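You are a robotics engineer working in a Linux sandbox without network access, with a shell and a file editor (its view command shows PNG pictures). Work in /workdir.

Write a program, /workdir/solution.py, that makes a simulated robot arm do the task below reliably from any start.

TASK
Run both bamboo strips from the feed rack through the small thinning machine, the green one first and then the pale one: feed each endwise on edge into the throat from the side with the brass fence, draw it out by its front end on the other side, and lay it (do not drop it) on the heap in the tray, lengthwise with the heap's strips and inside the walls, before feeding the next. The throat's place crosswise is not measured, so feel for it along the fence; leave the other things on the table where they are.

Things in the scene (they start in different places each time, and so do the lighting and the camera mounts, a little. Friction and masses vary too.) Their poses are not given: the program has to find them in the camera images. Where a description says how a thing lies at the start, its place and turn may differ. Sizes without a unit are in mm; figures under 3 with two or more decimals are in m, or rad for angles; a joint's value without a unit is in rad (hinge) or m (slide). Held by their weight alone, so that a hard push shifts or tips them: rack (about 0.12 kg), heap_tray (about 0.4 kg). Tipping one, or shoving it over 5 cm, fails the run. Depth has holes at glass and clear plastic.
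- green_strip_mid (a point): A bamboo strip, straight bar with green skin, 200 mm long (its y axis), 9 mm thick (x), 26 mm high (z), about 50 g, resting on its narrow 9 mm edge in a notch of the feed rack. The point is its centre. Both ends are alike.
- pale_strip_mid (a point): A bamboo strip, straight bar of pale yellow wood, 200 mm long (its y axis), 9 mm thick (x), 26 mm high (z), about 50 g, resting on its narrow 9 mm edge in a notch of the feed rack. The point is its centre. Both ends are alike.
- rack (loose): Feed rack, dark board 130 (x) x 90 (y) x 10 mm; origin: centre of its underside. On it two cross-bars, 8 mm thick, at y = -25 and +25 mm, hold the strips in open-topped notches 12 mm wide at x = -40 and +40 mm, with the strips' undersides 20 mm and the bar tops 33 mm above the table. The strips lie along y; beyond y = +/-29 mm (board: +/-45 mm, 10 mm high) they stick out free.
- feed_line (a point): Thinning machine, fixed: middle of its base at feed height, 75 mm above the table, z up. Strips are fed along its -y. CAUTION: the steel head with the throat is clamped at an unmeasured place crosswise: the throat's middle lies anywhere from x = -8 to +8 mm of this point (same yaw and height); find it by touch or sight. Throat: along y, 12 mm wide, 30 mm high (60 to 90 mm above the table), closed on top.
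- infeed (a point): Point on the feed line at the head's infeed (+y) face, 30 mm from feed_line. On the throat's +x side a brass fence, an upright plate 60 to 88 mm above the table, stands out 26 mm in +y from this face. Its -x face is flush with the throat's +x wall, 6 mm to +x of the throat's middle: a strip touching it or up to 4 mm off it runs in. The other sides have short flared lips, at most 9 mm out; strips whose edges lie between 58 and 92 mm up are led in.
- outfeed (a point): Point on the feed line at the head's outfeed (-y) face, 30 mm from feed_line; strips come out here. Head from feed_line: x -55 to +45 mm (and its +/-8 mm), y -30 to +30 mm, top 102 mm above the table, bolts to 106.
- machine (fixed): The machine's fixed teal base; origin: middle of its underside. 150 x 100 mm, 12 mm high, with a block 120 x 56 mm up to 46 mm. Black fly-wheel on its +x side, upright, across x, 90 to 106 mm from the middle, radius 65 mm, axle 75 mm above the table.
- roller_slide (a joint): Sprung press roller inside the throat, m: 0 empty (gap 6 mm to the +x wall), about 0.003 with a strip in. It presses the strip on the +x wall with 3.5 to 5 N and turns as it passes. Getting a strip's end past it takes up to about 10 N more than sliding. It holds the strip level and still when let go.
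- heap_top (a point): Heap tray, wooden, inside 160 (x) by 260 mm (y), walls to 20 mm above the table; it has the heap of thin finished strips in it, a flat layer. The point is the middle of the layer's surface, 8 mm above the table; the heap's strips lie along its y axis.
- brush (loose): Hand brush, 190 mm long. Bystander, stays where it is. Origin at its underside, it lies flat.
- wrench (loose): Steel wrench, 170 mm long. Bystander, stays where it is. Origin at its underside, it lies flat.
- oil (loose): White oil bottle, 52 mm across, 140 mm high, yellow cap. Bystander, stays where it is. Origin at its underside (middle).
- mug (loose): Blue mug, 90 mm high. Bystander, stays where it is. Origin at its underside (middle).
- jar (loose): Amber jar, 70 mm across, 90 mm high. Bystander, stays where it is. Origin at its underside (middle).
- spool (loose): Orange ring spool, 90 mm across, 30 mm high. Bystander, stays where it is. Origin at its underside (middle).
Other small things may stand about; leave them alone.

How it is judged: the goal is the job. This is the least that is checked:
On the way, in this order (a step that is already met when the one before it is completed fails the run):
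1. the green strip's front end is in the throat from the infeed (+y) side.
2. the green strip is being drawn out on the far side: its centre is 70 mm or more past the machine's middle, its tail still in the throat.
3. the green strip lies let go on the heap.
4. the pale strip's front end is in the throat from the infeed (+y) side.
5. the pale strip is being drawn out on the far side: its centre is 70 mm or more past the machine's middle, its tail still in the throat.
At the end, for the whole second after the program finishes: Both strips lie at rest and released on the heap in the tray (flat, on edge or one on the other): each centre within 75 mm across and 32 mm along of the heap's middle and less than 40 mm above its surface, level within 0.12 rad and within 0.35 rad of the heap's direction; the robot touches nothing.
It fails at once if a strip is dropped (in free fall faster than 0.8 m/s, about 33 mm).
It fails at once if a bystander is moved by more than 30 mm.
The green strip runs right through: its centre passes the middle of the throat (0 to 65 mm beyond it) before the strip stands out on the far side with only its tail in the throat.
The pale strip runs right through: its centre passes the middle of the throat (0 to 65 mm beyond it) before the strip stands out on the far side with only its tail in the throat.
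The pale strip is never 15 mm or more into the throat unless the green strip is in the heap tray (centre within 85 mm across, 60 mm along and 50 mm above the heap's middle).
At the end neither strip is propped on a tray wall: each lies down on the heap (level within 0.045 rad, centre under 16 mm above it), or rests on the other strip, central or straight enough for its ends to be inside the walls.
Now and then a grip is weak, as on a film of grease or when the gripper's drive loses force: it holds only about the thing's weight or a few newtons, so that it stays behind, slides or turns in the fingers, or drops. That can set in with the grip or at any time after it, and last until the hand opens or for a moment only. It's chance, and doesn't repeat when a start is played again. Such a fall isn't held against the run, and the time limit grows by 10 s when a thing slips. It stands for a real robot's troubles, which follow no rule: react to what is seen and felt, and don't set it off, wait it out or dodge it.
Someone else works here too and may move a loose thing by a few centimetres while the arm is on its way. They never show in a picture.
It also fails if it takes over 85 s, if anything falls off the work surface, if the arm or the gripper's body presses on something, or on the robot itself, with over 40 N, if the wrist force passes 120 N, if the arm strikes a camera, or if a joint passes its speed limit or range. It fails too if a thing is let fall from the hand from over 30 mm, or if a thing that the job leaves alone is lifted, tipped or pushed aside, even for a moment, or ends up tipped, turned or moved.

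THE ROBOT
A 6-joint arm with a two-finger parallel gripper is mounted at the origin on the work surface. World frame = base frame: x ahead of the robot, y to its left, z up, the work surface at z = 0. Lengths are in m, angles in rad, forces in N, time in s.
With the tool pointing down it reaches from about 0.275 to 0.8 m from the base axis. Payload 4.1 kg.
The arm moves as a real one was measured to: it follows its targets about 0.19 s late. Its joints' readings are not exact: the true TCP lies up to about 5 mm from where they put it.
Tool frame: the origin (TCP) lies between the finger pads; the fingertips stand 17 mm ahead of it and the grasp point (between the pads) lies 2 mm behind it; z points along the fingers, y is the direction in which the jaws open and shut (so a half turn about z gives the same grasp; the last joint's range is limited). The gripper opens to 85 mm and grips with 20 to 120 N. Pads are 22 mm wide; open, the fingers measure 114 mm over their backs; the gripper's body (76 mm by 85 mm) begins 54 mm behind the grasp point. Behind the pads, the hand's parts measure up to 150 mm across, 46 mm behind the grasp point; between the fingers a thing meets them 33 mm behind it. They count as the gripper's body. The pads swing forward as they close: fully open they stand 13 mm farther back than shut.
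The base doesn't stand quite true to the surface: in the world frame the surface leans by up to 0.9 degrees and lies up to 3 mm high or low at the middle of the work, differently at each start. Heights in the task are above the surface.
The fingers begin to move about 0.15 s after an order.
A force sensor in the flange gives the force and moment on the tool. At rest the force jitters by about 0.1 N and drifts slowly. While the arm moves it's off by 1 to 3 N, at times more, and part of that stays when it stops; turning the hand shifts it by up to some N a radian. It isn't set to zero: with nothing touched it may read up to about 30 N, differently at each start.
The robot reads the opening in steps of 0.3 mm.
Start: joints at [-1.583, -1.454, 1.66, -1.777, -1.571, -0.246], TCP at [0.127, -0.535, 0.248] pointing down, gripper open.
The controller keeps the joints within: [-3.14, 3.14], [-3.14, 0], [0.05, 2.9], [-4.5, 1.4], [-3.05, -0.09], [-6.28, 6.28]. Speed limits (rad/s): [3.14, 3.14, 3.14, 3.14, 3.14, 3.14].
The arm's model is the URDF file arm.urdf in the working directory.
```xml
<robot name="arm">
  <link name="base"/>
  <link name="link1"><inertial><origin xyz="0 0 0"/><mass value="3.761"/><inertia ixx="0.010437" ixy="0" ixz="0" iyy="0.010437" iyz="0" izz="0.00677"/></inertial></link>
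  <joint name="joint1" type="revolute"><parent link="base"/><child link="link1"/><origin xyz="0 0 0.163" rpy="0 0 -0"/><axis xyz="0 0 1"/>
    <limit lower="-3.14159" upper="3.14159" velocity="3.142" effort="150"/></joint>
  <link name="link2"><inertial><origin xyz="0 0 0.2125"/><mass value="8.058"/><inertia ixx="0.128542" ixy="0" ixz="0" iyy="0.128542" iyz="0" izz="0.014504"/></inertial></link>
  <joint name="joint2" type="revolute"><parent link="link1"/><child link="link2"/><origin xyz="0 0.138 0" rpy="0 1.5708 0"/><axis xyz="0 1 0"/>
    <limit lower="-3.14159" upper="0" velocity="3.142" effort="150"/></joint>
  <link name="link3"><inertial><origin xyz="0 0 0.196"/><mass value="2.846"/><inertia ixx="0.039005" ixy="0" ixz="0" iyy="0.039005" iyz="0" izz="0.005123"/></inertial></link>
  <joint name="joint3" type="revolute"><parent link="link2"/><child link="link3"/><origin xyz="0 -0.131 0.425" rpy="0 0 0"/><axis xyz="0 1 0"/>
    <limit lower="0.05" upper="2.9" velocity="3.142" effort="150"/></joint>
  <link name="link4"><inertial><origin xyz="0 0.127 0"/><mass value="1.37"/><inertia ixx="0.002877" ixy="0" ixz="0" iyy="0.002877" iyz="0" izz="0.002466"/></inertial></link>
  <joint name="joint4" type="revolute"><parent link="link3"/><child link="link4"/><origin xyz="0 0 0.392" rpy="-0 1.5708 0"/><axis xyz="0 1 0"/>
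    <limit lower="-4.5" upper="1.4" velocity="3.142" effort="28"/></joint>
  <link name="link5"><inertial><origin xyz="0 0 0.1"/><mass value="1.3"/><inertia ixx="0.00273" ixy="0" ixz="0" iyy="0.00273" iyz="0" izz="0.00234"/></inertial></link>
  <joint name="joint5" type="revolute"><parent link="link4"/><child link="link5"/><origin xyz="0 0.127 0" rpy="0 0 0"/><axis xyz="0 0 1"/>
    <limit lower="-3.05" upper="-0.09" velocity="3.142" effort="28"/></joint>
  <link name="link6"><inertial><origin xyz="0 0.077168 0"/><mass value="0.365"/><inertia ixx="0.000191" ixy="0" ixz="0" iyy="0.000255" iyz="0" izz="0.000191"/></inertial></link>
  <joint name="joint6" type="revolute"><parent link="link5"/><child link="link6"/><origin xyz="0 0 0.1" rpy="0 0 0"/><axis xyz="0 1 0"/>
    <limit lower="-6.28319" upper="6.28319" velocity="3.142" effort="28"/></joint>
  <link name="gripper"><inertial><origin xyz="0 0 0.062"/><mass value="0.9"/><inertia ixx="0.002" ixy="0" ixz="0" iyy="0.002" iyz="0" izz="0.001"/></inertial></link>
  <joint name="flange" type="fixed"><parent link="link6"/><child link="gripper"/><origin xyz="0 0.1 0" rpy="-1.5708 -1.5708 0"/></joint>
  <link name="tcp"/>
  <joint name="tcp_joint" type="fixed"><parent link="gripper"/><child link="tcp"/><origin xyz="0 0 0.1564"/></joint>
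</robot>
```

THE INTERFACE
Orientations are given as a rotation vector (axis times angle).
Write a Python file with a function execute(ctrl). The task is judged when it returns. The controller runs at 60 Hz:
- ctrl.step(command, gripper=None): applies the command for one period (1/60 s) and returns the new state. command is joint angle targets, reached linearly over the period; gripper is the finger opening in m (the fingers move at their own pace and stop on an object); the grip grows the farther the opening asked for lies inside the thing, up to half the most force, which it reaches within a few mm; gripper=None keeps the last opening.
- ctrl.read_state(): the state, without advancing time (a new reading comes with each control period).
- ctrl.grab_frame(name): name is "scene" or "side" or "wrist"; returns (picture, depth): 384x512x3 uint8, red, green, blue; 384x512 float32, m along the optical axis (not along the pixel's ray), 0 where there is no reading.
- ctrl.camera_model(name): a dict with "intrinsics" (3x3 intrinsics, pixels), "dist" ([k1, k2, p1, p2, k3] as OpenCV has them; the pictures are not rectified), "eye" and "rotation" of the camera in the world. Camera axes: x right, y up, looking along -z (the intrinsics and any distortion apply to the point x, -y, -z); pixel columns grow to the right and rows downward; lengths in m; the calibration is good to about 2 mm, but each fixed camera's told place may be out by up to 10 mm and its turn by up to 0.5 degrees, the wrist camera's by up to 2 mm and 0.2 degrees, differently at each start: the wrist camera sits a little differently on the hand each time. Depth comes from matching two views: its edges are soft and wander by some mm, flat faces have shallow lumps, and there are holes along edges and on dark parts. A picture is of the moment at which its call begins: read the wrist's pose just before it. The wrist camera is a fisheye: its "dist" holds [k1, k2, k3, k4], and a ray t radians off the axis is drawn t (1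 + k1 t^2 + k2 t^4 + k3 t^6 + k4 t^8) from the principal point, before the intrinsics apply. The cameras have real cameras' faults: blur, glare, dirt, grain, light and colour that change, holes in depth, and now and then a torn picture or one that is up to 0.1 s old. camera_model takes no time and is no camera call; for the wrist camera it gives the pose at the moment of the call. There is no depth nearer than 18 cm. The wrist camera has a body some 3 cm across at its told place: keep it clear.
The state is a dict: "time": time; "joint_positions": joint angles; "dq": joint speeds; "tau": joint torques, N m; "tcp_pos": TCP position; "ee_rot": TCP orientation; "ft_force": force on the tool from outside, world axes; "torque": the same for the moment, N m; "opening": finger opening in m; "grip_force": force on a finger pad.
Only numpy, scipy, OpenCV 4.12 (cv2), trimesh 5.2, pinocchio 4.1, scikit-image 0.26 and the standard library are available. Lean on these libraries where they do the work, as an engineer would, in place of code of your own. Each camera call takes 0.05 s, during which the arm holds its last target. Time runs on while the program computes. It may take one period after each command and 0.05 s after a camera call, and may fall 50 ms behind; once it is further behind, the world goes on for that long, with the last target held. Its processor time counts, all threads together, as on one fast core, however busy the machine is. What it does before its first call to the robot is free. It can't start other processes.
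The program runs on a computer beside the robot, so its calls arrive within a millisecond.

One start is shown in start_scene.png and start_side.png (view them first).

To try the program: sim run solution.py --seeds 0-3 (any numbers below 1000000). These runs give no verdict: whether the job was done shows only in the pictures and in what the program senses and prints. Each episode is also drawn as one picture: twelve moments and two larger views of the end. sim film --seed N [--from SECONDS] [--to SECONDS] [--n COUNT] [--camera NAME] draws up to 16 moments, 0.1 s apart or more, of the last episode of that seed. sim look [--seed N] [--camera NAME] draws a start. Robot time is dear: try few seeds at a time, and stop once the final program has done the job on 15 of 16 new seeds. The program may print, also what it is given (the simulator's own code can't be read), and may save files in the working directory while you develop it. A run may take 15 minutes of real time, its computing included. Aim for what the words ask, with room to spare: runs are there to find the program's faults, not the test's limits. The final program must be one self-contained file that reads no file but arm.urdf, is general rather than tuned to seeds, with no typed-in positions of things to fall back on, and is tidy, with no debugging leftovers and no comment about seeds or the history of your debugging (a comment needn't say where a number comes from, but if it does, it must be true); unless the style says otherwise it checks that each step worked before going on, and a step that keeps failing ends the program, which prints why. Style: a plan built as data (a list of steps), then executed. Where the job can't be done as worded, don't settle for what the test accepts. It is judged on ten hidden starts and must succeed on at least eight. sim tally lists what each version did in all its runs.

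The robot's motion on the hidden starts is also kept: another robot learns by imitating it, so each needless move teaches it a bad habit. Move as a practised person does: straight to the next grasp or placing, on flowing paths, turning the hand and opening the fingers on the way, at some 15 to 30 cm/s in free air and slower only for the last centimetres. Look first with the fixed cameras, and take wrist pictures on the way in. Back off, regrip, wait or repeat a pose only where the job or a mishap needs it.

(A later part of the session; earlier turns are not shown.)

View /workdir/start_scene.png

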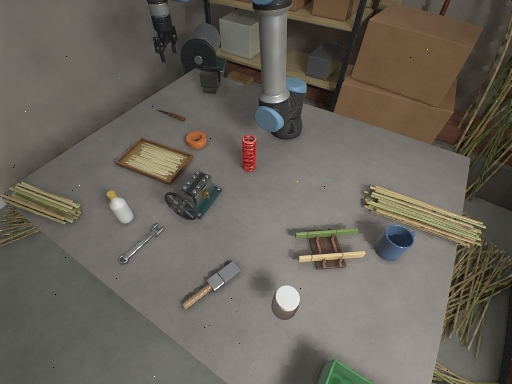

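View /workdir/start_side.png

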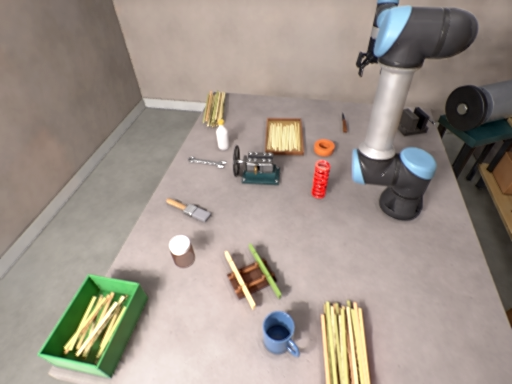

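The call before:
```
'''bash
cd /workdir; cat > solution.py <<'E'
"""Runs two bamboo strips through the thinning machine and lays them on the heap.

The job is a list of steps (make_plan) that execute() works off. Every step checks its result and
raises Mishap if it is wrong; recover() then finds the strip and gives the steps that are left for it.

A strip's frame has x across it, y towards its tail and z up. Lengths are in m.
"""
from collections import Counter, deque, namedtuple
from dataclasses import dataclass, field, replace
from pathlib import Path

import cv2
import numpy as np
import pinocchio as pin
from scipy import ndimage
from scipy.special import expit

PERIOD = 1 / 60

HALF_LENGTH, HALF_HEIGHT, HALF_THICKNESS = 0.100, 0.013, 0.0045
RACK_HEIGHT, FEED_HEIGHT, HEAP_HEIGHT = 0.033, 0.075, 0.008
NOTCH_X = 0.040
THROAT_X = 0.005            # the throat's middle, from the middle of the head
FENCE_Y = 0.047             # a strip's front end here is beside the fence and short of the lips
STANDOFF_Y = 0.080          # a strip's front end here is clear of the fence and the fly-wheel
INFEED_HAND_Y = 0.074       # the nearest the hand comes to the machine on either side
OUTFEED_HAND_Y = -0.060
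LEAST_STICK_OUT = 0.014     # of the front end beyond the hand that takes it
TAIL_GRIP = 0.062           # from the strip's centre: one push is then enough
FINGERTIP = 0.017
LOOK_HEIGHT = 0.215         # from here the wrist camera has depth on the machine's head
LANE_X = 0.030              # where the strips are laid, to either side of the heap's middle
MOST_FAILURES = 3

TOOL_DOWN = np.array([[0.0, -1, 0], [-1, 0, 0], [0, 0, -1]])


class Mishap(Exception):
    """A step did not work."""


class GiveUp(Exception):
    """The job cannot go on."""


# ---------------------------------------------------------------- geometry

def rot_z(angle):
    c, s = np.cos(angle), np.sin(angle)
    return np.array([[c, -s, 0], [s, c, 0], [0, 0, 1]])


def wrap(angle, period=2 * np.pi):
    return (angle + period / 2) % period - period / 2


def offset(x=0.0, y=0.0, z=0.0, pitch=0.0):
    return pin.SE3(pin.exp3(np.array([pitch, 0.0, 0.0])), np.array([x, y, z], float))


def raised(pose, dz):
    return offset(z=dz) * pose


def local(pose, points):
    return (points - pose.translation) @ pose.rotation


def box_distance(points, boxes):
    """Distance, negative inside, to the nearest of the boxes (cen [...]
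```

    def grip_at(self, y):
        """The hand from above, with its fingertips just short of the strip's underside."""
        spare = 0.002 if self.flat else 0.004
        return pin.SE3(TOOL_DOWN, np.array([0, y, FINGERTIP + spare - self.half_height]))


@dataclass
class Job:
    arm: Arm
    cameras: dict
    head: Track = None
    rack: Track = None
    tray: Track = None
    strips: dict = field(default_factory=dict)
    fixed_heads: dict = field(default_factory=dict)     # where each fixed camera, uncorrected, sees the head
    bystanders: np.ndarray = None                       # points on them
    clutter: np.ndarray = None                          # points near a strip that was searched for
    feed_x: float = 0.0                                 # where a strip runs, from the throat as seen
    feed_drift: float = 0.0                             # the change of that per metre along y
    last_look: float = -1.0

    @property
    def throat(self):
        return self.head.site.shifted(THROAT_X, 0)

    def on_feed_line(self, y):
        return self.throat.frame(self.feed_x, y, FEED_HEIGHT)

    def held_pose(self, strip):
        return self.arm.pose * strip.grip.inverse()

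    def other(self, strip):
        return next(s for s in self.strips.values() if s is not strip)

    def hand_height(self):
        return self.throat.frame().actInv(self.arm.pose).translation[2]

    def look_due(self, interval=0.18):
        due = self.arm.now > self.last_look + interval
        if due:
            self.last_look = self.arm.now
        return due

    def clearance(self, pose, boxes, points=None):
        points = self.bystanders if points is None else points
        points = points[np.abs(points[:, :2] - pose.translation[:2]).max(1) < 0.25]
        return box_distance(local(pose, points), boxes).min(initial=1.0)

    def known(self, points, margin, strips):
        """Which points belong to the machine, the rack, the tray or the given strips."""
        things = [(self.throat.frame(), MACHINE), (self.rack.site.frame(), RACK), (self.tray.site.frame(), TRAY)]
        things += [(s.pose, BAR) for s in strips]
        return np.any([box_distance(local(pose, points), boxes) < margin for pose, boxes in things], axis=0)


def survey(job):
    """Finds the machine, the rack, the tray and the bystanders with the fixed cameras."""
    scene, side = job.cameras["scene"], job.cameras["side"]
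    views = [scene.look(), side.look()]
    middle, reach, yaws = np.array([0.5, 0.0]), 0.45, np.radians(np.arange(-90, 90, 5))

    def find(views, face, name, least_score):
        site, score = search(views, face, middle, reach, yaws, 0.005)
        if score < least_score:
            raise Mishap(f"the {name} is not in the pictures")
        return refine(views[0], face, site)

    head = find(views[:1], HEAD_TOP, "machine", 0.4)
    side_head = spot(views[1], HEAD_TOP, head, 0.04, 0.3) or head
    job.fixed_heads = {"scene": head.xy - scene.correction, "side": side_head.xy - side.correction}
    views[1].xy += head.xy - side_head.xy
    views[1].eye += head.xy - side_head.xy
    wheel = head.local(views[0].xy[views[0].h > 0.115])
    wheel = wheel[(np.abs(np.abs(wheel[:, 0]) - 0.103) < 0.025) & (np.abs(wheel[:, 1]) < 0.06)]
    if np.sum(wheel[:, 0]) < 0:
        head = head.shifted(0, 0, np.pi)
    rack = find(views, PAIR_TOP, "rack", 0.2).facing(head.yaw)
    tray = find(views, TRAY_TOP, "tray", 0.3).facing(head.yaw)
    job.head, job.rack, job.tray = Track(head), Track(rack), Track(tray)

    notches = sorted((-NOTCH_X, NOTCH_X), key=lambda x: -sum(greenness(v, rack.shifted(x, 0)) for v in views))
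    job.strips = {name: Strip(name, x, rack.frame(x, 0, RACK_HEIGHT)) for name, x in zip(("green", "pale"), notches)}

    points = np.vstack([v.standing(head.plane, 0.007) for v in views])
    cells = np.floor(points / 0.008).astype(int) @ [1000000, 1000, 1]
    _, first, count = np.unique(cells, return_index=True, return_counts=True)
    points = points[first[count >= 3]]      # stray points at depth edges come singly
    job.bystanders = points[~job.known(points, 0.018, job.strips.values()) & (points[:, 2] < 0.25)]


def sight_things(job, view):
    """Updates the machine and the tray from a wrist picture."""
    if np.linalg.norm(view.eye - job.head.site.xy) < 0.2 and view.eye_h > 0.28:
        job.head.add(spot(view, HEAD_TOP, job.head.site, 0.036, 0.8))
        for name, xy in job.fixed_heads.items():
            job.cameras[name].correction = job.head.site.xy - xy
    if np.linalg.norm(view.eye - job.tray.site.xy) < 0.12:
        job.tray.add(spot(view, TRAY_TOP, job.tray.site, 0.06, 0.75))


def sight_in_rack(job, view, strip):
    """A strip's site in the rack from a wrist picture, or None. While both lie there the pair is
    matched first, so that a moved rack cannot swap them."""
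    turns = np.radians(np.arange(-12, 13, 4))
    if job.other(strip).in_rack:
        rack = spot(view, PAIR_TOP, job.rack.site, 0.07, 0.45, turns)
        return rack and spot(view, STRIP_TOP, rack.shifted(strip.notch, 0), 0.008, 0.55, (0,))
    return spot(view, STRIP_TOP, job.rack.site.shifted(strip.notch, 0), 0.07, 0.55, turns)


def sight_held(job, strip):
    """The held strip's pose in the frame where it should be, from the fixed camera that best sees its side."""
    def side_on(camera):
        direction = local(job.held_pose(strip), camera.eye)
        return abs(direction[0]) / np.linalg.norm(direction)

    for camera in sorted((job.cameras["scene"], job.cameras["side"]), key=side_on, reverse=True):
        job.arm.state = job.arm.ctrl.read_state()
        expected = job.held_pose(strip)
        points = camera.look().standing(job.throat.plane, 0.012)
        points = points[np.abs(local(expected, points)[:, 0]) < 0.012]
        points = points[box_distance(local(job.throat.frame(), points), MACHINE) > 0.006]
        change = fit_held(local(expected, points), strip.grip.translation[1])
        if change is not None:
            return change
    return None


def has_slipped(change, most_slide):
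    return change is not None and (abs(change.rotation[2, 1]) > 0.055 or abs(change.translation[1]) > most_slide)


def check_held(job, strip, most_slide):
    """Raises Mishap if two pictures in a row show that the strip has turned or slid in the fingers."""
    if has_slipped(sight_held(job, strip), most_slide):
        job.arm.step()
        if has_slipped(sight_held(job, strip), most_slide):
            raise Mishap("the strip has slipped in the fingers")


def find_strip(job, strip, view, near):
    """Finds a strip that may lie anyhow close to near. Returns whether it was found."""
    ridges = narrow_ridges(view, near)
    points = np.c_[ridges[:, :2], ridges[:, 2] + ridges[:, :2] @ view.plane[:2] + view.plane[2]]
    free = ~job.known(points, 0.005, [job.other(strip)])
    nearby = job.bystanders[np.abs(job.bystanders[:, :2] - near).max(1) < 0.22]
    for point in nearby[:: max(1, len(nearby) // 300)]:
        free &= np.abs(points - point).max(1) > 0.015
    bar = longest_bar(ridges[free])
    if bar is None:
        return False
    middle, direction = bar
    slope = direction[:2] * direction[2] / (direction[:2] @ direction[:2])
    length = HALF_LENGTH * np.hypot(*direction[:2])
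    matches = []
    for top in (STRIP_TOP, STRIP_SIDE):
        face = Face(middle[2] - 0.001, top.tolerance, (((0, 0), (top.rectangles[0][1][0], length)),), tuple(slope))
        yaws = np.arctan2(-direction[0], direction[1]) + np.array([-0.06, -0.03, 0, 0.03, 0.06])
        site, score = search([view], face, middle[:2], 0.07, yaws, 0.003)
        matches.append((score, top is STRIP_SIDE, site, face))
    score, flat, site, face = max(matches, key=lambda match: match[0])
    if score < 0.3:
        return False
    face = replace(face, height=face.height + (site.xy - middle[:2]) @ slope)
    site = refine(view, face, site).facing(job.throat.yaw)
    on = (face.distance(site.local(view.xy)) < -0.001) & (np.abs(view.h - face.height - (view.xy - site.xy) @ slope) < 0.004)
    if on.sum() < 20:
        return False
    rise, height = np.polyfit(site.local(view.xy[on])[:, 1], view.h[on], 1)
    strip.flat = flat
    strip.pose = site.frame(0, 0, height, np.arctan(rise)) * offset(z=-strip.half_height)
    points = view.standing(view.plane, 0.005)[::2]
    beside = np.abs(local(strip.pose, points))
    job.clutter = points[(beside[:, 0] > strip.width / 2 + 0.006) | (beside[:, 1] > HALF_LENGTH + 0.006)]
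    return True


def lies_on_heap(job, strip):
    pose = job.tray.site.frame(0, 0, HEAP_HEIGHT).actInv(strip.pose)
    ends = np.array([pose.act(np.array([0, y, 0.0])) for y in (-HALF_LENGTH, HALF_LENGTH)])
    inside = np.all(np.abs(ends[:, :2]) < [0.080 - strip.width / 2, 0.128])
    return inside and abs(pose.rotation[0, 1]) < 0.2 and np.all(ends[:, 2] < strip.half_height + 0.004)


# ---------------------------------------------------------------- steps

def grip_here(job, strip, grip, watch=None):
    job.arm.close(strip.width, watch)
    strip.grip = grip


def let_go(job, strip):
    strip.pose = job.held_pose(strip)
    job.arm.open(strip.opening)
    strip.grip = None


def roomiest_grip(job, strip, places, points=None):
    """The first of the places along the strip that leaves the hand room, else the one with the most."""
    grips = [strip.grip_at(y) for y in places]
    return max(grips, key=lambda grip: min(job.clearance(strip.pose * grip, HAND, points), 0.006))


def carry(job, strip, goal):
    """Moves the held strip to goal, no higher than it takes to clear the bystanders."""
    arm = job.arm
    start = arm.goal_pose * strip.grip.inverse()

    def room(extra):
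        poses = [raised(pin.SE3.Interpolate(start, goal, share), extra) for share in np.linspace(0.15, 0.85, 5)]
        return min(0.008, *(min(job.clearance(p, BAR), job.clearance(p * strip.grip, HAND)) for p in poses))

    extra = 0.0 if room(0.0) >= 0.008 else max((0.0, 0.04, 0.08, 0.12), key=room)
    if extra:
        arm.move(raised(start, extra) * strip.grip, 0.2)
        arm.move(raised(goal, extra) * strip.grip, 0.22, 0.4)
    arm.move(goal * strip.grip, 0.22, 0.4)


def take_from_rack(job, strip):
    """Flies over the machine to the rack, looking on the way, and grips the strip near its tail."""
    arm = job.arm
    track = Track(job.rack.site.shifted(strip.notch, 0))
    strip.pose = track.site.frame(0, 0, RACK_HEIGHT)
    grip = roomiest_grip(job, strip, (TAIL_GRIP, 0.05, 0.035, 0.015))
    above = raised(strip.pose * grip, LOOK_HEIGHT - 0.045)
    throat = job.throat.frame()
    if throat.actInv(arm.goal_pose).translation[1] < -0.15:
        across = np.clip(throat.actInv(above).translation[0], -0.06, 0.03)
        via = job.throat.shifted(across, -0.1, (track.site.yaw - job.throat.yaw) / 3)
        arm.move(via.frame(height=LOOK_HEIGHT) * pin.SE3(TOOL_DOWN, np.zeros(3)), 0.28, 0.6)
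    arm.move(above, 0.28, 0.6)
    arm.move(raised(strip.pose * grip, 0.034), 0.2, 0.5, early=0.05)
    arm.move(strip.pose * grip, 0.08, 0.25)
    arm.jaws = strip.opening

    def watch():
        eye = arm.pose.act(np.array([0.07, 0, 0]))[:2]
        to_strip, to_head, to_tray = (np.linalg.norm(eye - t.site.xy) for t in (track, job.head, job.tray))
        if job.hand_height() < 0.125 and to_strip < 0.15:
            if len(track.sightings) < 2 or not job.head.sightings:
                raise Mishap("the wrist camera has not confirmed the strip and the machine")
        elif (to_strip < 0.16 or to_head < 0.14 or to_tray < 0.09) and job.look_due():
            view = job.cameras["wrist"].look()
            sight_things(job, view)
            if to_strip < 0.16:
                track.add(sight_in_rack(job, view, strip))
                job.rack = Track(track.site.shifted(-strip.notch, 0))
                strip.pose = track.site.frame(0, 0, RACK_HEIGHT)
                arm.correct(strip.pose * grip)
            arm.tare()

    arm.run(watch, settle=0.03)
    if job.other(strip).in_rack:
        job.other(strip).pose = job.rack.site.frame(-strip.notch, 0, RACK_HEIGHT)
    grip_here(job, strip, grip)


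def bring_to_fence(job, strip):
    """Lifts the strip and carries it until its front end is beside the fence, a little off it."""
    arm, throat = job.arm, job.throat
    start = throat.frame().actInv(job.held_pose(strip))
    front = start.act(np.array([0, -HALF_LENGTH, 0]))
    lift = max(FEED_HEIGHT - start.translation[2], 0.035)
    back = np.clip(STANDOFF_Y - front[1], 0, 0.05) if abs(front[0]) < 0.14 else 0.0
    low, rest = job.hand_height(), strip.pose
    arm.move(raised(rest * offset(y=back), lift) * strip.grip, 0.15)
    if front[1] + back < STANDOFF_Y - 0.01:
        over = throat.frame(job.feed_x - 0.005, STANDOFF_Y + HALF_LENGTH, 0.17)
        arm.move(raised(rest * offset(y=back), 0.17 - start.translation[2]) * strip.grip, 0.2)
        carry(job, strip, over)
    carry(job, strip, job.on_feed_line(STANDOFF_Y + HALF_LENGTH) * offset(x=-0.005))
    arm.move(job.on_feed_line(FENCE_Y + HALF_LENGTH) * offset(x=-0.005) * strip.grip, 0.07)

    arm.run(lambda: job.hand_height() > low + 0.018, most_force=20)
    check_held(job, strip, 0.015)
    arm.run(lambda: job.hand_height() > low + 0.033)
    strip.in_rack = False
    arm.tare()
    beside = job.on_feed_line(STANDOFF_Y + HALF_LENGTH).translation
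    arm.run(lambda: np.linalg.norm(job.held_pose(strip).translation - beside) < 0.012)
    check_held(job, strip, 0.010)
    arm.run(settle=0.12, most_force=8)


def feel_fence(job, strip):
    """Moves the strip sideways until its front end touches the fence."""
    arm = job.arm
    arm.tare()
    arm.move(job.on_feed_line(FENCE_Y + HALF_LENGTH) * offset(x=0.008) * strip.grip, 0.012, 0.1)
    lever = HALF_LENGTH + strip.grip.translation[1]
    touched = arm.run(lambda: arm.wrench[5] < -0.55 * lever, most_force=8)
    x = job.throat.frame().actInv(job.held_pose(strip)).translation[0]
    arm.halt()
    if not touched:
        raise Mishap("the strip did not meet the fence")
    job.feed_x = x - 0.001


def yielding(job):
    """A watch that lets the hand give way to the throat, across the feed line and upright."""
    arm, axes = job.arm, job.throat.frame().rotation
    flange_to_strip = 0.26

    def give_way():
        force, moment = arm.wrench[:3] @ axes, arm.wrench[3:] @ axes
        across = -moment[1] / flange_to_strip      # far less noisy than the force itself
        upright = force[2] - np.clip(force[2], -2, 2)
        arm.goal[:3] += axes @ np.clip(np.array([0.0005 * across, 0, 0.0003 * upright]), -0.008, 0.008) * PERIOD

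    return give_way


def push_through(job, strip):
    """Pushes the strip into the throat as far as the hand can go, and lets go of it."""
    arm, throat = job.arm, job.throat.frame()
    grip_y = strip.grip.translation[1]
    start = throat.actInv(job.held_pose(strip)).translation[1]
    stops = ((0.020 + HALF_LENGTH, 0.045), (-0.010 + HALF_LENGTH, 0.06), (INFEED_HAND_Y - grip_y, 0.1))
    for y, speed in stops:
        if y < start:
            arm.move(job.on_feed_line(y) * strip.grip, speed, 0.25)
    give_way = yielding(job)

    def watch():
        front = throat.actInv(job.held_pose(strip)).translation[1] - HALF_LENGTH
        strip.in_throat |= front < 0.02
        if front > 0.025 and arm.wrench[:3] @ throat.rotation[:, 1] > 10:
            raise Mishap("the strip's end has caught at the throat's mouth")
        give_way()

    arm.run(watch, settle=0.05, most_force=30)
    x, y, _ = throat.actInv(arm.goal_pose * strip.grip.inverse()).translation
    if start - y > 0.1:
        job.feed_drift = np.clip((x - job.feed_x) / (y - start), -0.02, 0.02)
    job.feed_x = x
    check_held(job, strip, 0.010)
    let_go(job, strip)
    if y - HALF_LENGTH > OUTFEED_HAND_Y - LEAST_STICK_OUT:
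        return [take_tail, push_through]


def reach_over(job, strip, grip):
    """Lifts the open hand over the machine's head and brings it down on the strip."""
    arm, throat = job.arm, job.throat.frame()
    goal = strip.pose * grip
    here, there = (throat.actInv(p).translation for p in (arm.goal_pose, goal))
    arm.jaws = strip.opening
    if here[2] < 0.12:
        top = 0.140
        arm.move(raised(arm.goal_pose, top - here[2]), 0.2)
        arm.move(raised(goal, top - there[2]), 0.25)
    else:
        arm.move(raised(goal, 0.140 - there[2]), 0.25, 0.4)
    arm.move(raised(goal, 0.012), 0.18)
    arm.move(goal, 0.08, 0.2)
    arm.run(lambda: job.hand_height() > 0.11, most_force=30)
    arm.tare()
    arm.run(settle=0.1)
    arm.tare()
    grip_here(job, strip, grip, yielding(job))


def take_tail(job, strip):
    """Grips a strip that is in the throat farther back."""
    reach_over(job, strip, roomiest_grip(job, strip, (TAIL_GRIP, 0.075)))
    y = job.throat.frame().actInv(strip.pose).translation[1]
    job.arm.move(job.on_feed_line(y) * strip.grip, 0.05)


def take_front(job, strip):
    """Grips the front end where it stands out of the machine."""
    y = job.throat.frame().actInv(strip.pose).translation[1]
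    across = job.feed_drift * (OUTFEED_HAND_Y - INFEED_HAND_Y)
    strip.pose = job.on_feed_line(y) * offset(x=across)
    reach_over(job, strip, strip.grip_at(min(OUTFEED_HAND_Y - y, -0.065)))


def draw_out(job, strip):
    """Draws the strip out until its tail is well clear of the machine."""
    arm, throat = job.arm, job.throat.frame()
    here = arm.goal_pose
    way = throat.actInv(job.held_pose(strip)).translation[1] + HALF_LENGTH + 0.062
    arm.move(pin.SE3(here.rotation, here.translation - way * throat.rotation @ [job.feed_drift, 1, 0]), 0.14)
    give_way = yielding(job)

    def watch():
        give_way()
        return arm.slowing()

    arm.run(watch, most_force=45)


def follow_tray(job):
    """Looks whether the tray has been moved. Returns whether it has."""
    seen = []
    for _ in range(2):
        site = spot(job.cameras["scene"].look(), TRAY_TOP, job.tray.site, 0.07, 0.35, np.radians(np.arange(-12, 13, 6)))
        if site is None or not job.tray.is_off(site, 0.014):
            return False
        seen.append(replace(site, plane=job.tray.site.plane))
        job.arm.step()
    job.tray = Track(seen[-1])
    return True


def lower_until_touch(job, strip, goal):
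    """Creeps the last millimetres down to the strip's pose goal. Returns whether it touched."""
    arm = job.arm
    arm.tare()
    arm.move(raised(goal, -0.003) * strip.grip, 0.012, 0.1)
    touched = arm.run(lambda: arm.wrench[2] > 2, settle=0.15, most_force=30)
    arm.halt()
    return touched


def lay_on_heap(job, strip):
    """Carries the strip over the tray, lowers it until it touches the heap, and lets go."""
    arm, other = job.arm, job.other(strip)
    tray = job.tray.site.frame()
    if other.thinned:
        lane = -np.sign(tray.actInv(other.pose).translation[0]) * LANE_X
        lane *= np.clip(2 - abs(tray.actInv(other.pose).translation[0]) / LANE_X, 1, 1.5)
    else:
        lane = np.sign(tray.actInv(job.held_pose(strip)).translation[0]) * -LANE_X

    def goal():
        return job.tray.site.frame(lane, 0, HEAP_HEIGHT + strip.half_height)

    carry(job, strip, raised(goal(), 0.04 if other.thinned else 0.024))
    arm.move(raised(goal(), 0.004) * strip.grip, 0.08, 0.25)

    def tail_is_out():
        return job.throat.frame().actInv(job.held_pose(strip)).translation[1] + HALF_LENGTH < -0.05

    if strip.in_throat:
        arm.run(tail_is_out, most_force=45)
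        arm.tare()
        check_held(job, strip, 0.022)
        strip.in_throat, strip.thinned = False, True
    arm.run(lambda: np.linalg.norm((job.held_pose(strip).translation - goal().translation)[:2]) < 0.04)
    if follow_tray(job):
        arm.halt()
        arm.move(raised(arm.goal_pose, 0.01))
        return [lay_on_heap]
    arm.run(settle=0.08, most_force=8)
    lower_until_touch(job, strip, goal())
    let_go(job, strip)


def check_on_heap(job, strip):
    """Draws the hand up and back along the strip, and sees that the strip lies well."""
    arm = job.arm
    arm.move(raised(arm.goal_pose, 0.06), 0.22)
    site = job.tray.site.under(strip.pose)
    arm.move(site.frame(0, 0.06, 0.19) * pin.SE3(TOOL_DOWN, np.zeros(3)), 0.28, 0.5, early=0.05)
    arm.run(lambda: job.hand_height() > 0.05, most_force=30)
    arm.tare()
    face = replace(STRIP_SIDE if strip.flat else STRIP_TOP, height=HEAP_HEIGHT + 2 * strip.half_height, tolerance=0.004)

    def seen_lying():
        if job.hand_height() < 0.12 or not job.look_due(0.15):
            return False
        found = spot(job.cameras["wrist"].look(), face, site, 0.03, 0.45)
        if found is not None:
            strip.pose = found.frame(0, 0, HEAP_HEIGHT + strip.half_height)
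        return found is not None and lies_on_heap(job, strip)

    if not arm.run(seen_lying, settle=0.3):
        raise Mishap("the strip does not lie as it was laid")


# ---------------------------------------------------------------- recovery

def free_spot(job, strip, near):
    """The site closest to near at which a strip can lie on the bare table, with room for the hand."""
    throat, other = job.throat, job.other(strip)
    near = near.facing(throat.yaw)
    shifts = np.mgrid[-0.15:0.151:0.025, -0.05:0.201:0.025].reshape(2, -1).T
    outline = np.array([[x, y, 0.004] for x in (-0.02, 0, 0.02) for y in np.linspace(-0.11, 0.11, 12)])
    for dx, dy in shifts[np.argsort(np.hypot(*shifts.T))]:
        site = near.shifted(dx, dy)
        frame = site.frame()
        points = outline @ frame.rotation.T + frame.translation
        if (0.38 < np.hypot(site.x, site.y) < 0.7 and not job.known(np.vstack([points, points + [0, 0, 0.03]]), 0.008, [other]).any()
                and job.clearance(frame, (((0, 0, 0.1), (0.06, 0.115, 0.1)),)) > 0):
            return site
    return near


def set_down(job, strip):
    """Puts down a strip that is badly held: back in its notch if it has not left it, else on the table."""
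    arm = job.arm
    if strip.in_rack:
        goal = strip.pose
        shift = goal.actInv(job.held_pose(strip)).translation[1]
        goal = goal * offset(y=np.clip(shift, -0.015, 0.015))
    else:
        site = free_spot(job, strip, job.throat.under(job.held_pose(strip)))
        goal = site.frame(height=strip.half_height)
        arm.move(raised(goal, 0.052) * strip.grip, 0.12)
    tips = [(goal * strip.grip).act(np.array([x, 0, FINGERTIP])) for x in (-0.011, 0.011)]
    goal = raised(goal, max(0.0, 0.004 - min(local(job.throat.frame(), tip)[2] for tip in tips)))
    arm.move(raised(goal, 0.004) * strip.grip, 0.05)
    arm.tare()
    if arm.run(lambda: arm.wrench[2] > 5 or arm.state["opening"] < 0.003, settle=0.1, most_force=40):
        arm.halt()
    else:
        lower_until_touch(job, strip, goal)


def look_for(job, strip):
    """Raises the empty hand above where the strip was last, and finds it."""
    arm = job.arm
    near = job.throat.under(strip.pose).facing(job.throat.yaw)
    if job.hand_height() < 0.16:
        arm.move(raised(arm.goal_pose, 0.17 - job.hand_height()), 0.2)
    for dx, dy in ((0, 0.075), (0, 0.15), (0, 0.0)):
        arm.move(near.frame(dx, dy, LOOK_HEIGHT + 0.01) * pin.SE3(TOOL_DOWN, np.zeros(3)), 0.25, 0.4)
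        arm.run(settle=0.35, most_force=60)
        arm.tare()
        view = job.cameras["wrist"].look()
        sight_things(job, view)
        if find_strip(job, strip, view, near.xy):
            return
    raise GiveUp(f"the {strip.name} strip cannot be found")


def pick_up(job, strip):
    """Grips a strip where it was found: near the tail if it has yet to be fed, else near the middle."""
    arm = job.arm
    places = (0, 0.03, -0.03, 0.06, -0.06, 0.08, -0.08) if strip.thinned else (TAIL_GRIP, 0.075, 0.05, 0.03, 0.0)
    grip = roomiest_grip(job, strip, places, job.clutter)
    goal = strip.pose * grip
    arm.jaws = strip.opening
    arm.move(raised(goal, 0.17 - job.throat.frame().actInv(goal).translation[2]), 0.25, 0.4)
    arm.move(raised(goal, 0.035), 0.2, 0.4)
    arm.move(goal, 0.05, 0.25)
    arm.run(settle=0.1, most_force=15)
    grip_here(job, strip, grip)


def lift_clear(job, strip):
    """Lifts a strip that was picked up on the far side of the machine to where it can be carried."""
    site = job.throat.under(strip.pose)
    job.arm.move(raised(job.arm.goal_pose, 0.03), 0.12)
    job.arm.move(site.frame(height=FEED_HEIGHT) * strip.grip, 0.15)
    job.arm.run(job.arm.slowing, most_force=20)


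FEED = [bring_to_fence, feel_fence, push_through]
DRAW = [take_front, draw_out]
LAY = [lay_on_heap, check_on_heap]


def recover(job, strip):
    """Brings the strip to rest, finds it, and returns the actions that are left for it."""
    arm, throat = job.arm, job.throat.frame()
    arm.halt()
    arm.least_opening = None
    arm.run(settle=0.25, most_force=np.inf)
    if strip.grip is not None and arm.state["opening"] > strip.width - 0.005:
        if not strip.in_throat and throat.actInv(job.held_pose(strip)).translation[1] > 0:
            front = throat.actInv(job.held_pose(strip)).act(np.array([0, -HALF_LENGTH, 0]))
            if not strip.in_rack and abs(front[0]) < 0.03 and 0 < front[1] < STANDOFF_Y - 0.01:
                arm.move(raised(arm.goal_pose, 0) * offset(x=front[1] - STANDOFF_Y), 0.1)
                arm.run(settle=0.25, most_force=np.inf)
        change = sight_held(job, strip)
        if change is not None:
            strip.grip = change.inverse() * strip.grip
        centre = throat.actInv(job.held_pose(strip)).translation[1]
        if strip.in_throat and centre + HALF_LENGTH < -0.032:
            strip.in_throat, strip.thinned = False, True
        if strip.thinned and arm.state["grip_force"] > 30 and abs(strip.grip.rotation[1, 2]) < 0.6:
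            arm.tare()
            return LAY
        if not strip.in_throat:
            set_down(job, strip)
    if strip.grip is not None:
        let_go(job, strip)
    else:
        arm.open(strip.opening)

    look_for(job, strip)
    x, y, z = throat.actInv(strip.pose).translation
    front = throat.actInv(strip.pose).act(np.array([0, -HALF_LENGTH, 0]))
    was_in_throat = strip.in_throat
    strip.in_throat = not strip.flat and abs(x) < 0.02 and 0.045 < z < 0.09 and front[1] < 0.03 and y > -0.13
    strip.thinned |= was_in_throat and not strip.in_throat and y < -0.05
    strip.in_rack = not strip.flat and abs(z - RACK_HEIGHT) < 0.005 and abs(strip.pose.rotation[2, 1]) < 0.05
    if strip.in_throat:
        ready = front[1] < OUTFEED_HAND_Y - LEAST_STICK_OUT
        return (DRAW if ready else [take_tail, push_through] + DRAW) + LAY
    if strip.thinned:
        return [] if lies_on_heap(job, strip) else [pick_up, lift_clear] + LAY
    if strip.flat:
        raise GiveUp(f"the {strip.name} strip lies flat")
    return [pick_up] + FEED + DRAW + LAY


# ---------------------------------------------------------------- the plan

Step = namedtuple("Step", "action strip")


def make_plan():
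    return [Step(action, name) for name in ("green", "pale") for action in [take_from_rack] + FEED + DRAW + LAY]


def work_off(job, plan):
    """Runs the steps. An action may return further actions, which then come next."""
    failures = Counter()
    while plan:
        step = plan.pop(0)
        try:
            more = step.action(job, job.strips[step.strip])
        except Mishap as mishap:
            failures[step] += 1
            report = f"{step.action.__name__} ({step.strip} strip): {mishap}"
            if failures[step] >= MOST_FAILURES:
                raise GiveUp(f"{report}, {MOST_FAILURES} times over")
            print(f"{job.arm.now:.1f} s, {report}")
            plan = [s for s in plan if s.strip != step.strip]
            more = [recover]
        plan = [Step(action, step.strip) for action in more or []] + plan


def survey_until_sure(job):
    for attempt in range(MOST_FAILURES):
        try:
            return survey(job)
        except Mishap as mishap:
            reason = mishap
    raise GiveUp(reason)


def execute(ctrl):
    cv2.setNumThreads(1)
    urdf = Path("arm.urdf") if Path("arm.urdf").exists() else Path(__file__).with_name("arm.urdf")
    model = pin.buildModelFromUrdf(str(urdf))
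    job = Job(Arm(ctrl, model), {name: Camera(ctrl, name) for name in ("scene", "side", "wrist")})
    try:
        survey_until_sure(job)
        job.arm.state = ctrl.read_state()
        work_off(job, make_plan())
        print("Both strips are thinned and lie on the heap.")
    except GiveUp as reason:
        print(f"Stopped: {reason}")
        job.arm.halt()
    job.arm.least_opening = None
    job.arm.run(settle=0.2, most_force=np.inf)
E
cat > dev/run.py <<'E'
import sys,traceback,functools,os,json,time;sys.path.insert(0,'/workdir/dev');sys.path.insert(0,'/workdir')
import numpy as np
from logger import Log
import solution as S
f3=lambda s:s and '(%.1f %.1f %.1f)'%(s.x*1e3,s.y*1e3,np.degrees(s.yaw))
fp=lambda p:None if p is None else '%s p%.1f y%.1f'%((p.translation*1e3).round(1),np.degrees(np.arcsin(p.rotation[2,1])),np.degrees(np.arctan2(-p.rotation[0,1],p.rotation[1,1])))
def execute(c,inject=None):
    c=Log(c);now=lambda:c.read_state()['time'];c.stage=None
    line=[]
    def note(x):line.append(x)
    def flush():
        if line:print(' '.join(line));line.clear()
    def wrapf(name,fmt):
        f=getattr(S,name)
        @functools.wraps(f)
        def g(*a,**k):
            r=f(*a,**k);note(fmt(r,*a));return r
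        setattr(S,name,g)
    wrapf('sight_held',lambda r,*a:'held:%s'%fp(r))
    wrapf('sight_in_rack',lambda r,*a:'%s'%(f3(r) or '-'))
    wrapf('follow_tray',lambda r,j:'TRAYMOVED %s'%f3(j.tray.site) if r else '')
    wrapf('find_strip',lambda r,j,s,*a:'find:%s flat%d %s'%(r,s.flat,fp(s.pose)))
    wrapf('lower_until_touch',lambda r,j,s,g:'touch:%s %.1f'%(r,1e3*(j.held_pose(s).translation[2]-g.translation[2])))
    wrapf('survey',lambda r,j:'survey head%s rack%s tray%s green%+.2f'%(f3(j.head.site),f3(j.rack.site),f3(j.tray.site),j.strips['green'].notch))
    Step=S.Step;cache={}
    def traced(f):
        @functools.wraps(f)
        def g(job,strip):
            note('|%.1f %s'%(now(),f.__name__));c.stage=(f.__name__,strip.name,now());c.job=job
            try:r=f(job,strip)
            except Exception:flush();raise
            n=f.__name__
            if n=='take_from_rack':note('head%s n%d tray%s n%d s%.0f'%(f3(job.head.site),len(job.head.sightings),f3(job.tray.site),len(job.tray.sightings),strip.grip.translation[1]*1e3));flush()
            if n in('feel_fence','push_through'):note('x%.1f d%.3f'%(job.feed_x*1e3,job.feed_drift))
            if n=='check_on_heap':note(fp(job.tray.site.frame().actInv(strip.pose)));flush()
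            if n=='recover':note(str([a.__name__ for a in r][:2]));flush()
            return r
        return g
    S.Step=lambda a,s:Step(cache.setdefault(a,traced(a)),s)
    if inject:inject(c)
    try:S.execute(c)
    except Exception:traceback.print_exc(file=sys.stdout)
    flush();c.grab_frame('wrist');c.save('r')
E
cat > dev/t2.py <<'E'
import sys;sys.path.insert(0,'/workdir')
import solution as S,pickle,glob,numpy as np,time
for f in sorted(glob.glob('/workdir/data/cap_*')):
    d=pickle.load(open(f,'rb'))
    class C:
        def camera_model(s,n):return d[n]['model']
        def grab_frame(s,n):return d[n]['frames'][0]
    j=S.Job(None,{n:S.Camera(C(),n) for n in('scene','side')});t=time.time();S.survey(j);t=time.time()-t
    V=[c.look() for c in j.cameras.values()]
    print(f[-10:-4],'%.2f'%t,len(j.bystanders),[round(S.greenness(v,j.rack.site.shifted(j.strips['green'].notch,0))-S.greenness(v,j.rack.site.shifted(j.strips['pale'].notch,0)),3) for v in V],round(j.head.site.yaw,2),round(j.rack.site.yaw,2),[round(j.clearance(s.pose*s.grip_at(.062),S.HAND),3) for s in j.strips.values()],j.bystanders[:,2].max().round(3))
E
python dev/t2.py; sim run dev/run.py --seeds 2-4
```

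```text
907441 0.14 1672 [np.float64(0.089), np.float64(0.095)] 0.11 0.14 [np.float64(0.027), np.float64(0.081)] 0.151
909064 0.12 1513 [np.float64(0.104), np.float64(0.068)] 0.06 -0.63 [np.float64(0.088), np.float64(0.082)] 0.142
919740 0.11 1628 [np.float64(0.078), np.float64(0.122)] 0.09 -0.76 [np.float64(0.022), np.float64(0.038)] 0.158
926593 0.11 1760 [np.float64(0.099), np.float64(0.133)] -0.05 -0.36 [np.float64(0.056), np.float64(0.088)] 0.14
927982 0.13 1656 [np.float64(0.119), np.float64(0.007)] 0.0 0.16 [np.float64(0.015), np.float64(0.025)] 0.15
930449 0.13 1640 [np.float64(0.1), np.float64(0.164)] -0.11 -0.08 [np.float64(0.089), np.float64(0.122)] 0.199
930469 0.12 1599 [np.float64(0.098), np.float64(0.105)] -0.09 -0.03 [np.float64(0.018), np.float64(0.031)] 0.151
932216 0.12 1609 [np.float64(0.116), np.float64(0.1)] -0.02 0.34 [np.float64(0.116), np.float64(0.115)] 0.147
933248 0.12 1812 [np.float64(0.117), np.float64(0.126)] -0.06 0.2 [np.float64(0.157), np.float64(0.13)] 0.247
935521 0.11 1626 [np.float64(0.095), np.float64(0.162)] 0.12 -0.55 [np.float64(0.034), np.float64(0.059)] 0.24
942030 0.12 1520 [np.float64(0.095), np.float64(0.122)] 0.09 -0.38 [np.float64(0.065), np.float64(-0.001)] 0.157
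959002 0.13 1639 [np.float64(0.086), np.float64(0.095)] -0.05 -0.18 [np.float64(0.085), np.float64(0.079)] 0.211
seed 2: stopped at 48.47 s: the program stopped with an error, or used up its computing time (48.47 s, 0.05 s of it while the program computed)
  peaks (forces smoothed over 0.04 s; joint_speed as a share of its limit): {'wrist_N': 13.85, 'joint_speed': 0.34}; upsets: ['heap_tray was moved 19 mm at 28.2 s']
  printed:
    Traceback (most recent call last):
      File "/workdir/dev/run.py", line 43, in execute
        flush();c.grab_frame('wrist');c.save('r')
                                      ~~~~~~^^^^^
      File "/workdir/dev/logger.py", line 12, in save
        pickle.dump(dict(steps=s.steps,frames=s.frames,notes=s.notes),open('/workdir/data/%s_%s.pkl'%(tag,k),'wb'));print('log',tag,k)
        ~~~~~~~~~~~^^^^^^^^^^^^^^^^^^^^^^^^^^^^^^^^^^^^^^^^^^^^^^^^^^^^^^^^^^^^^^^^^^^^^^^^^^^^^^^^^^^^^^^^^^^^^^^^
    OSError: [Errno 27] File too large
    survey head(495.9 -60.5 8.1) rack(552.3 274.3 -30.9) tray(402.3 -372.5 -4.3) green+0.04 |0.1 take_from_rack - - (595.5 248.8 -30.4) (595.3 248.2 -30.6) (596.4 250.8 -31.0) head(503.2 -72.2 6.4) n4 tray(411.2 -383.0 -4.0) n4 s62
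    |5.7 bring_to_fence held:[  0.  -18.4  -3.6] p1.2 y-0.0 held:[ 0.  -4.7 -2.8] p1.2 y-0.0 held:[  0.  -15.8  -1.5] p0.2 y-0.0 held:[  0.  -12.5  -2.3] p0.4 y-0.0
    7.2 s, bring_to_fence (green strip): the strip has slipped in the fingers
    |7.3 recover held:[ 0.  -9.6 -2.6] p0.6 y-0.0 touch:True -0.6 find:True flat0 [441.4 101.2  15.3] p0.1 y4.9 ['pick_up', 'bring_to_fence']
    |11.8 pick_up |14.0 bring_to_fence
    14.3 s, bring_to_fence (green strip): the grip has failed
    |14.3 recover held:[ 0.  -8.4 -5. ] p3.7 y-0.0 touch:True 1.8 find:True flat0 [443.6 101.8  15.1] p-0.0 y5.1 ['pick_up', 'bring_to_fence']
    |18.6 pick_up |20.8 bring_to_fence held:[ 0.  -8.2 -2.2] p0.5 y-0.0 held:[ 0.  -9.6 -2.9] p1.0 y-0.0 |22.4 feel_fence x-2.6 d0.000 |22.9 push_through held:[ 0.  -4.6 -2. ] p1.1 y-0.0 x-3.3 d0.005 |25.3 take_front |27.2 draw_out |28.3 lay_on_heap held:[  0.  -15.2  -2.7] p1.9 y-0.0  touch:True 0.8 |30.7 check_on_heap [-28.   -6.1  20.2] p-0.0 y0.2
    |31.7 take_from_rack (526.2 288.0 -30.5) (526.5 288.5 -30.7) (526.7 289.2 -30.5) (527.9 290.8 -30.7) (527.4 291.5 -30.7) head(502.5 -71.7 6.8) n5 tray(428.2 -392.4 -3.9) n5 s62
    |36.1 bring_to_fence held:[  0.  -13.5  -3.4] p1.4 y-0.0 held:[ 0.  -3.4 -1.3] p0.7 y-0.0 |38.2 feel_fence x-1.2 d0.005 |39.1 push_through held:[ 0.  -8.8 -3.6] p1.4 y-0.0 x-1.9 d0.005 |41.5 take_front |43.4 draw_out |44.5 lay_on_heap held:[ 0.   3.9 -2.6] p-0.5 y-0.0  touch:True 0.8 |47.0 check_on_heap [32.4 -7.8 20. ] p-0.0 y-0.2
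    Both strips are thinned and lie on the heap.
seed 3: ran (34.45 s, 0.2 s of it while the program computed)
  peaks (forces smoothed over 0.04 s; joint_speed as a share of its limit): {'wrist_N': 13.66, 'joint_speed': 0.3}; upsets: ['heap_tray was moved 25 mm at 2.0 s']
  printed:
    survey head(613.9 35.2 -3.0) rack(507.7 210.2 -20.6) tray(598.3 -235.2 8.9) green+0.04 |0.1 take_from_rack - (546.5 191.9 -20.4) (547.2 192.7 -20.2) (546.5 191.9 -20.5) (546.6 192.5 -20.6) head(614.3 29.0 -2.4) n3 tray(598.3 -235.2 8.9) n0 s62
    |5.4 bring_to_fence held:[ 0.  -7.6 -5.3] p-0.6 y-0.0 held:[ 0. -5. -2.] p0.2 y-0.0 |6.9 feel_fence x0.7 d0.000 |7.7 push_through held:[ 0.  -7.9 -1.5] p0.2 y-0.0 x0.0 d0.005 |10.1 take_front |12.0 draw_out |13.2 lay_on_heap held:[ 0.  12.5 -0.6] p1.0 y-0.0 TRAYMOVED (586.8 -219.8 9.0) |14.1 lay_on_heap  touch:True 6.5 |15.2 check_on_heap
    16.7 s, check_on_heap (green strip): the strip does not lie as it was laid
    |16.7 recover find:True flat0 [ 620.5 -222.1   21.7] p-0.3 y8.8 []
    |18.0 take_from_rack (473.4 222.6 -20.0) (470.6 214.2 -20.2) (474.6 225.6 -20.3) (474.1 223.7 -20.1) (473.8 224.5 -20.4) head(613.7 29.1 -2.5) n5 tray(589.5 -215.5 9.2) n5 s62
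    |21.4 bring_to_fence held:[ 0.  -7.9 -4.9] p-0.2 y-0.0 held:[ 0.  -6.9 -0.3] p0.5 y-0.0 |23.2 feel_fence x1.2 d0.005 |24.1 push_through held:[ 0.   8.8 -0.7] p0.3 y-0.0 x0.5 d0.005 |26.4 take_front |28.4 draw_out |29.5 lay_on_heap held:[ 0.  -8.8 -0.8] p0.4 y-0.0  touch:True 1.0 |31.5 check_on_heap [-26.7  -5.6  21.1] p-0.0 y0.3
    Both strips are thinned and lie on the heap.
    log r 926593
seed 4: stopped at 40.13 s: the program stopped with an error, or used up its computing time (40.13 s, 0.05 s of it while the program computed)
  peaks (forces smoothed over 0.04 s; joint_speed as a share of its limit): {'wrist_N': 42.59, 'joint_speed': 0.39}
  printed:
    Traceback (most recent call last):
      File "/workdir/dev/run.py", line 43, in execute
        flush();c.grab_frame('wrist');c.save('r')
                                      ~~~~~~^^^^^
      File "/workdir/dev/logger.py", line 12, in save
        pickle.dump(dict(steps=s.steps,frames=s.frames,notes=s.notes),open('/workdir/data/%s_%s.pkl'%(tag,k),'wb'));print('log',tag,k)
        ~~~~~~~~~~~^^^^^^^^^^^^^^^^^^^^^^^^^^^^^^^^^^^^^^^^^^^^^^^^^^^^^^^^^^^^^^^^^^^^^^^^^^^^^^^^^^^^^^^^^^^^^^^^
    OSError: [Errno 27] File too large
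    survey head(483.0 91.0 7.6) rack(495.3 374.1 -21.6) tray(504.0 -187.7 0.3) green+0.04 |0.1 take_from_rack - - (542.1 359.5 -21.7) (542.1 360.2 -21.8) (542.5 361.3 -22.1) head(491.5 85.7 6.8) n5 tray(515.6 -189.0 0.3) n4 s62
    |5.9 bring_to_fence held:[ 0.  -8.4 -2.1] p-0.9 y-0.0 held:[ 0.  -9.  -0.3] p-0.1 y-0.0 |7.7 feel_fence x-1.5 d0.000 |8.3 push_through held:[  0.  164.1 -30.9] p-6.9 y-0.0 held:[  0.  -15.4  -1.4] p0.8 y-0.0
    10.6 s, push_through (green strip): the strip has slipped in the fingers
    |10.6 recover held:[  0.  -12.3  -2.5] p1.3 y-0.0 find:True flat0 [496.9 100.8  78.5] p-0.3 y6.6 ['take_front', 'draw_out']
    |12.5 take_front |14.2 draw_out |15.3 lay_on_heap held:[ 0.  -8.1 -2.5] p0.9 y-0.0  touch:True 0.2 |17.3 check_on_heap [33.5 -0.2 20.5] p-0.0 y-0.1
    |18.3 take_from_rack - (468.7 390.1 -21.8) (467.6 388.1 -21.1) (467.6 388.5 -21.3)
    21.9 s, take_from_rack (pale strip): the fingers did not close on the strip
    |21.9 recover find:True flat0 [469.1 387.   35.9] p0.1 y-22.3 ['pick_up', 'bring_to_fence']
    |24.1 pick_up |26.3 bring_to_fence held:[ 0.  -7.4 -1.6] p0.4 y-0.0 held:[ 0.  -9.  -1.1] p-0.5 y-0.0 |28.1 feel_fence x-1.6 d0.005 |28.8 push_through held:[ 0.  -5.5  1.9] p-1.7 y-0.0 x-1.6 d0.005 |30.6 take_tail |32.3 push_through
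    33.0 s, push_through (pale strip): the hand met an unexpected force
    |33.0 recover held:[ 0.  -1.5 -6.6] p-4.5 y-0.0 find:True flat0 [494.7 125.9  76.3] p-3.9 y6.8 ['take_tail', 'push_through']
    |34.9 take_tail |36.4 push_through
    36.4 s, push_through (pale strip): the hand met an unexpected force
    |36.4 recover held:[ 0.  -9.6 -1.8] p-0.6 y-0.0 find:True flat0 [494.6 126.9  76.2] p-3.8 y6.7 ['take_tail', 'push_through']
    |38.4 take_tail |39.8 push_through
    Stopped: push_through (pale strip): the hand met an unexpected force, 3 times over
seed 2 drawn, picture: /workdir/pics/film_21_2.png
seed 3 drawn, picture: /workdir/pics/film_21_3.png
seed 4 drawn, picture: /workdir/pics/film_21_4.png
3 run
```

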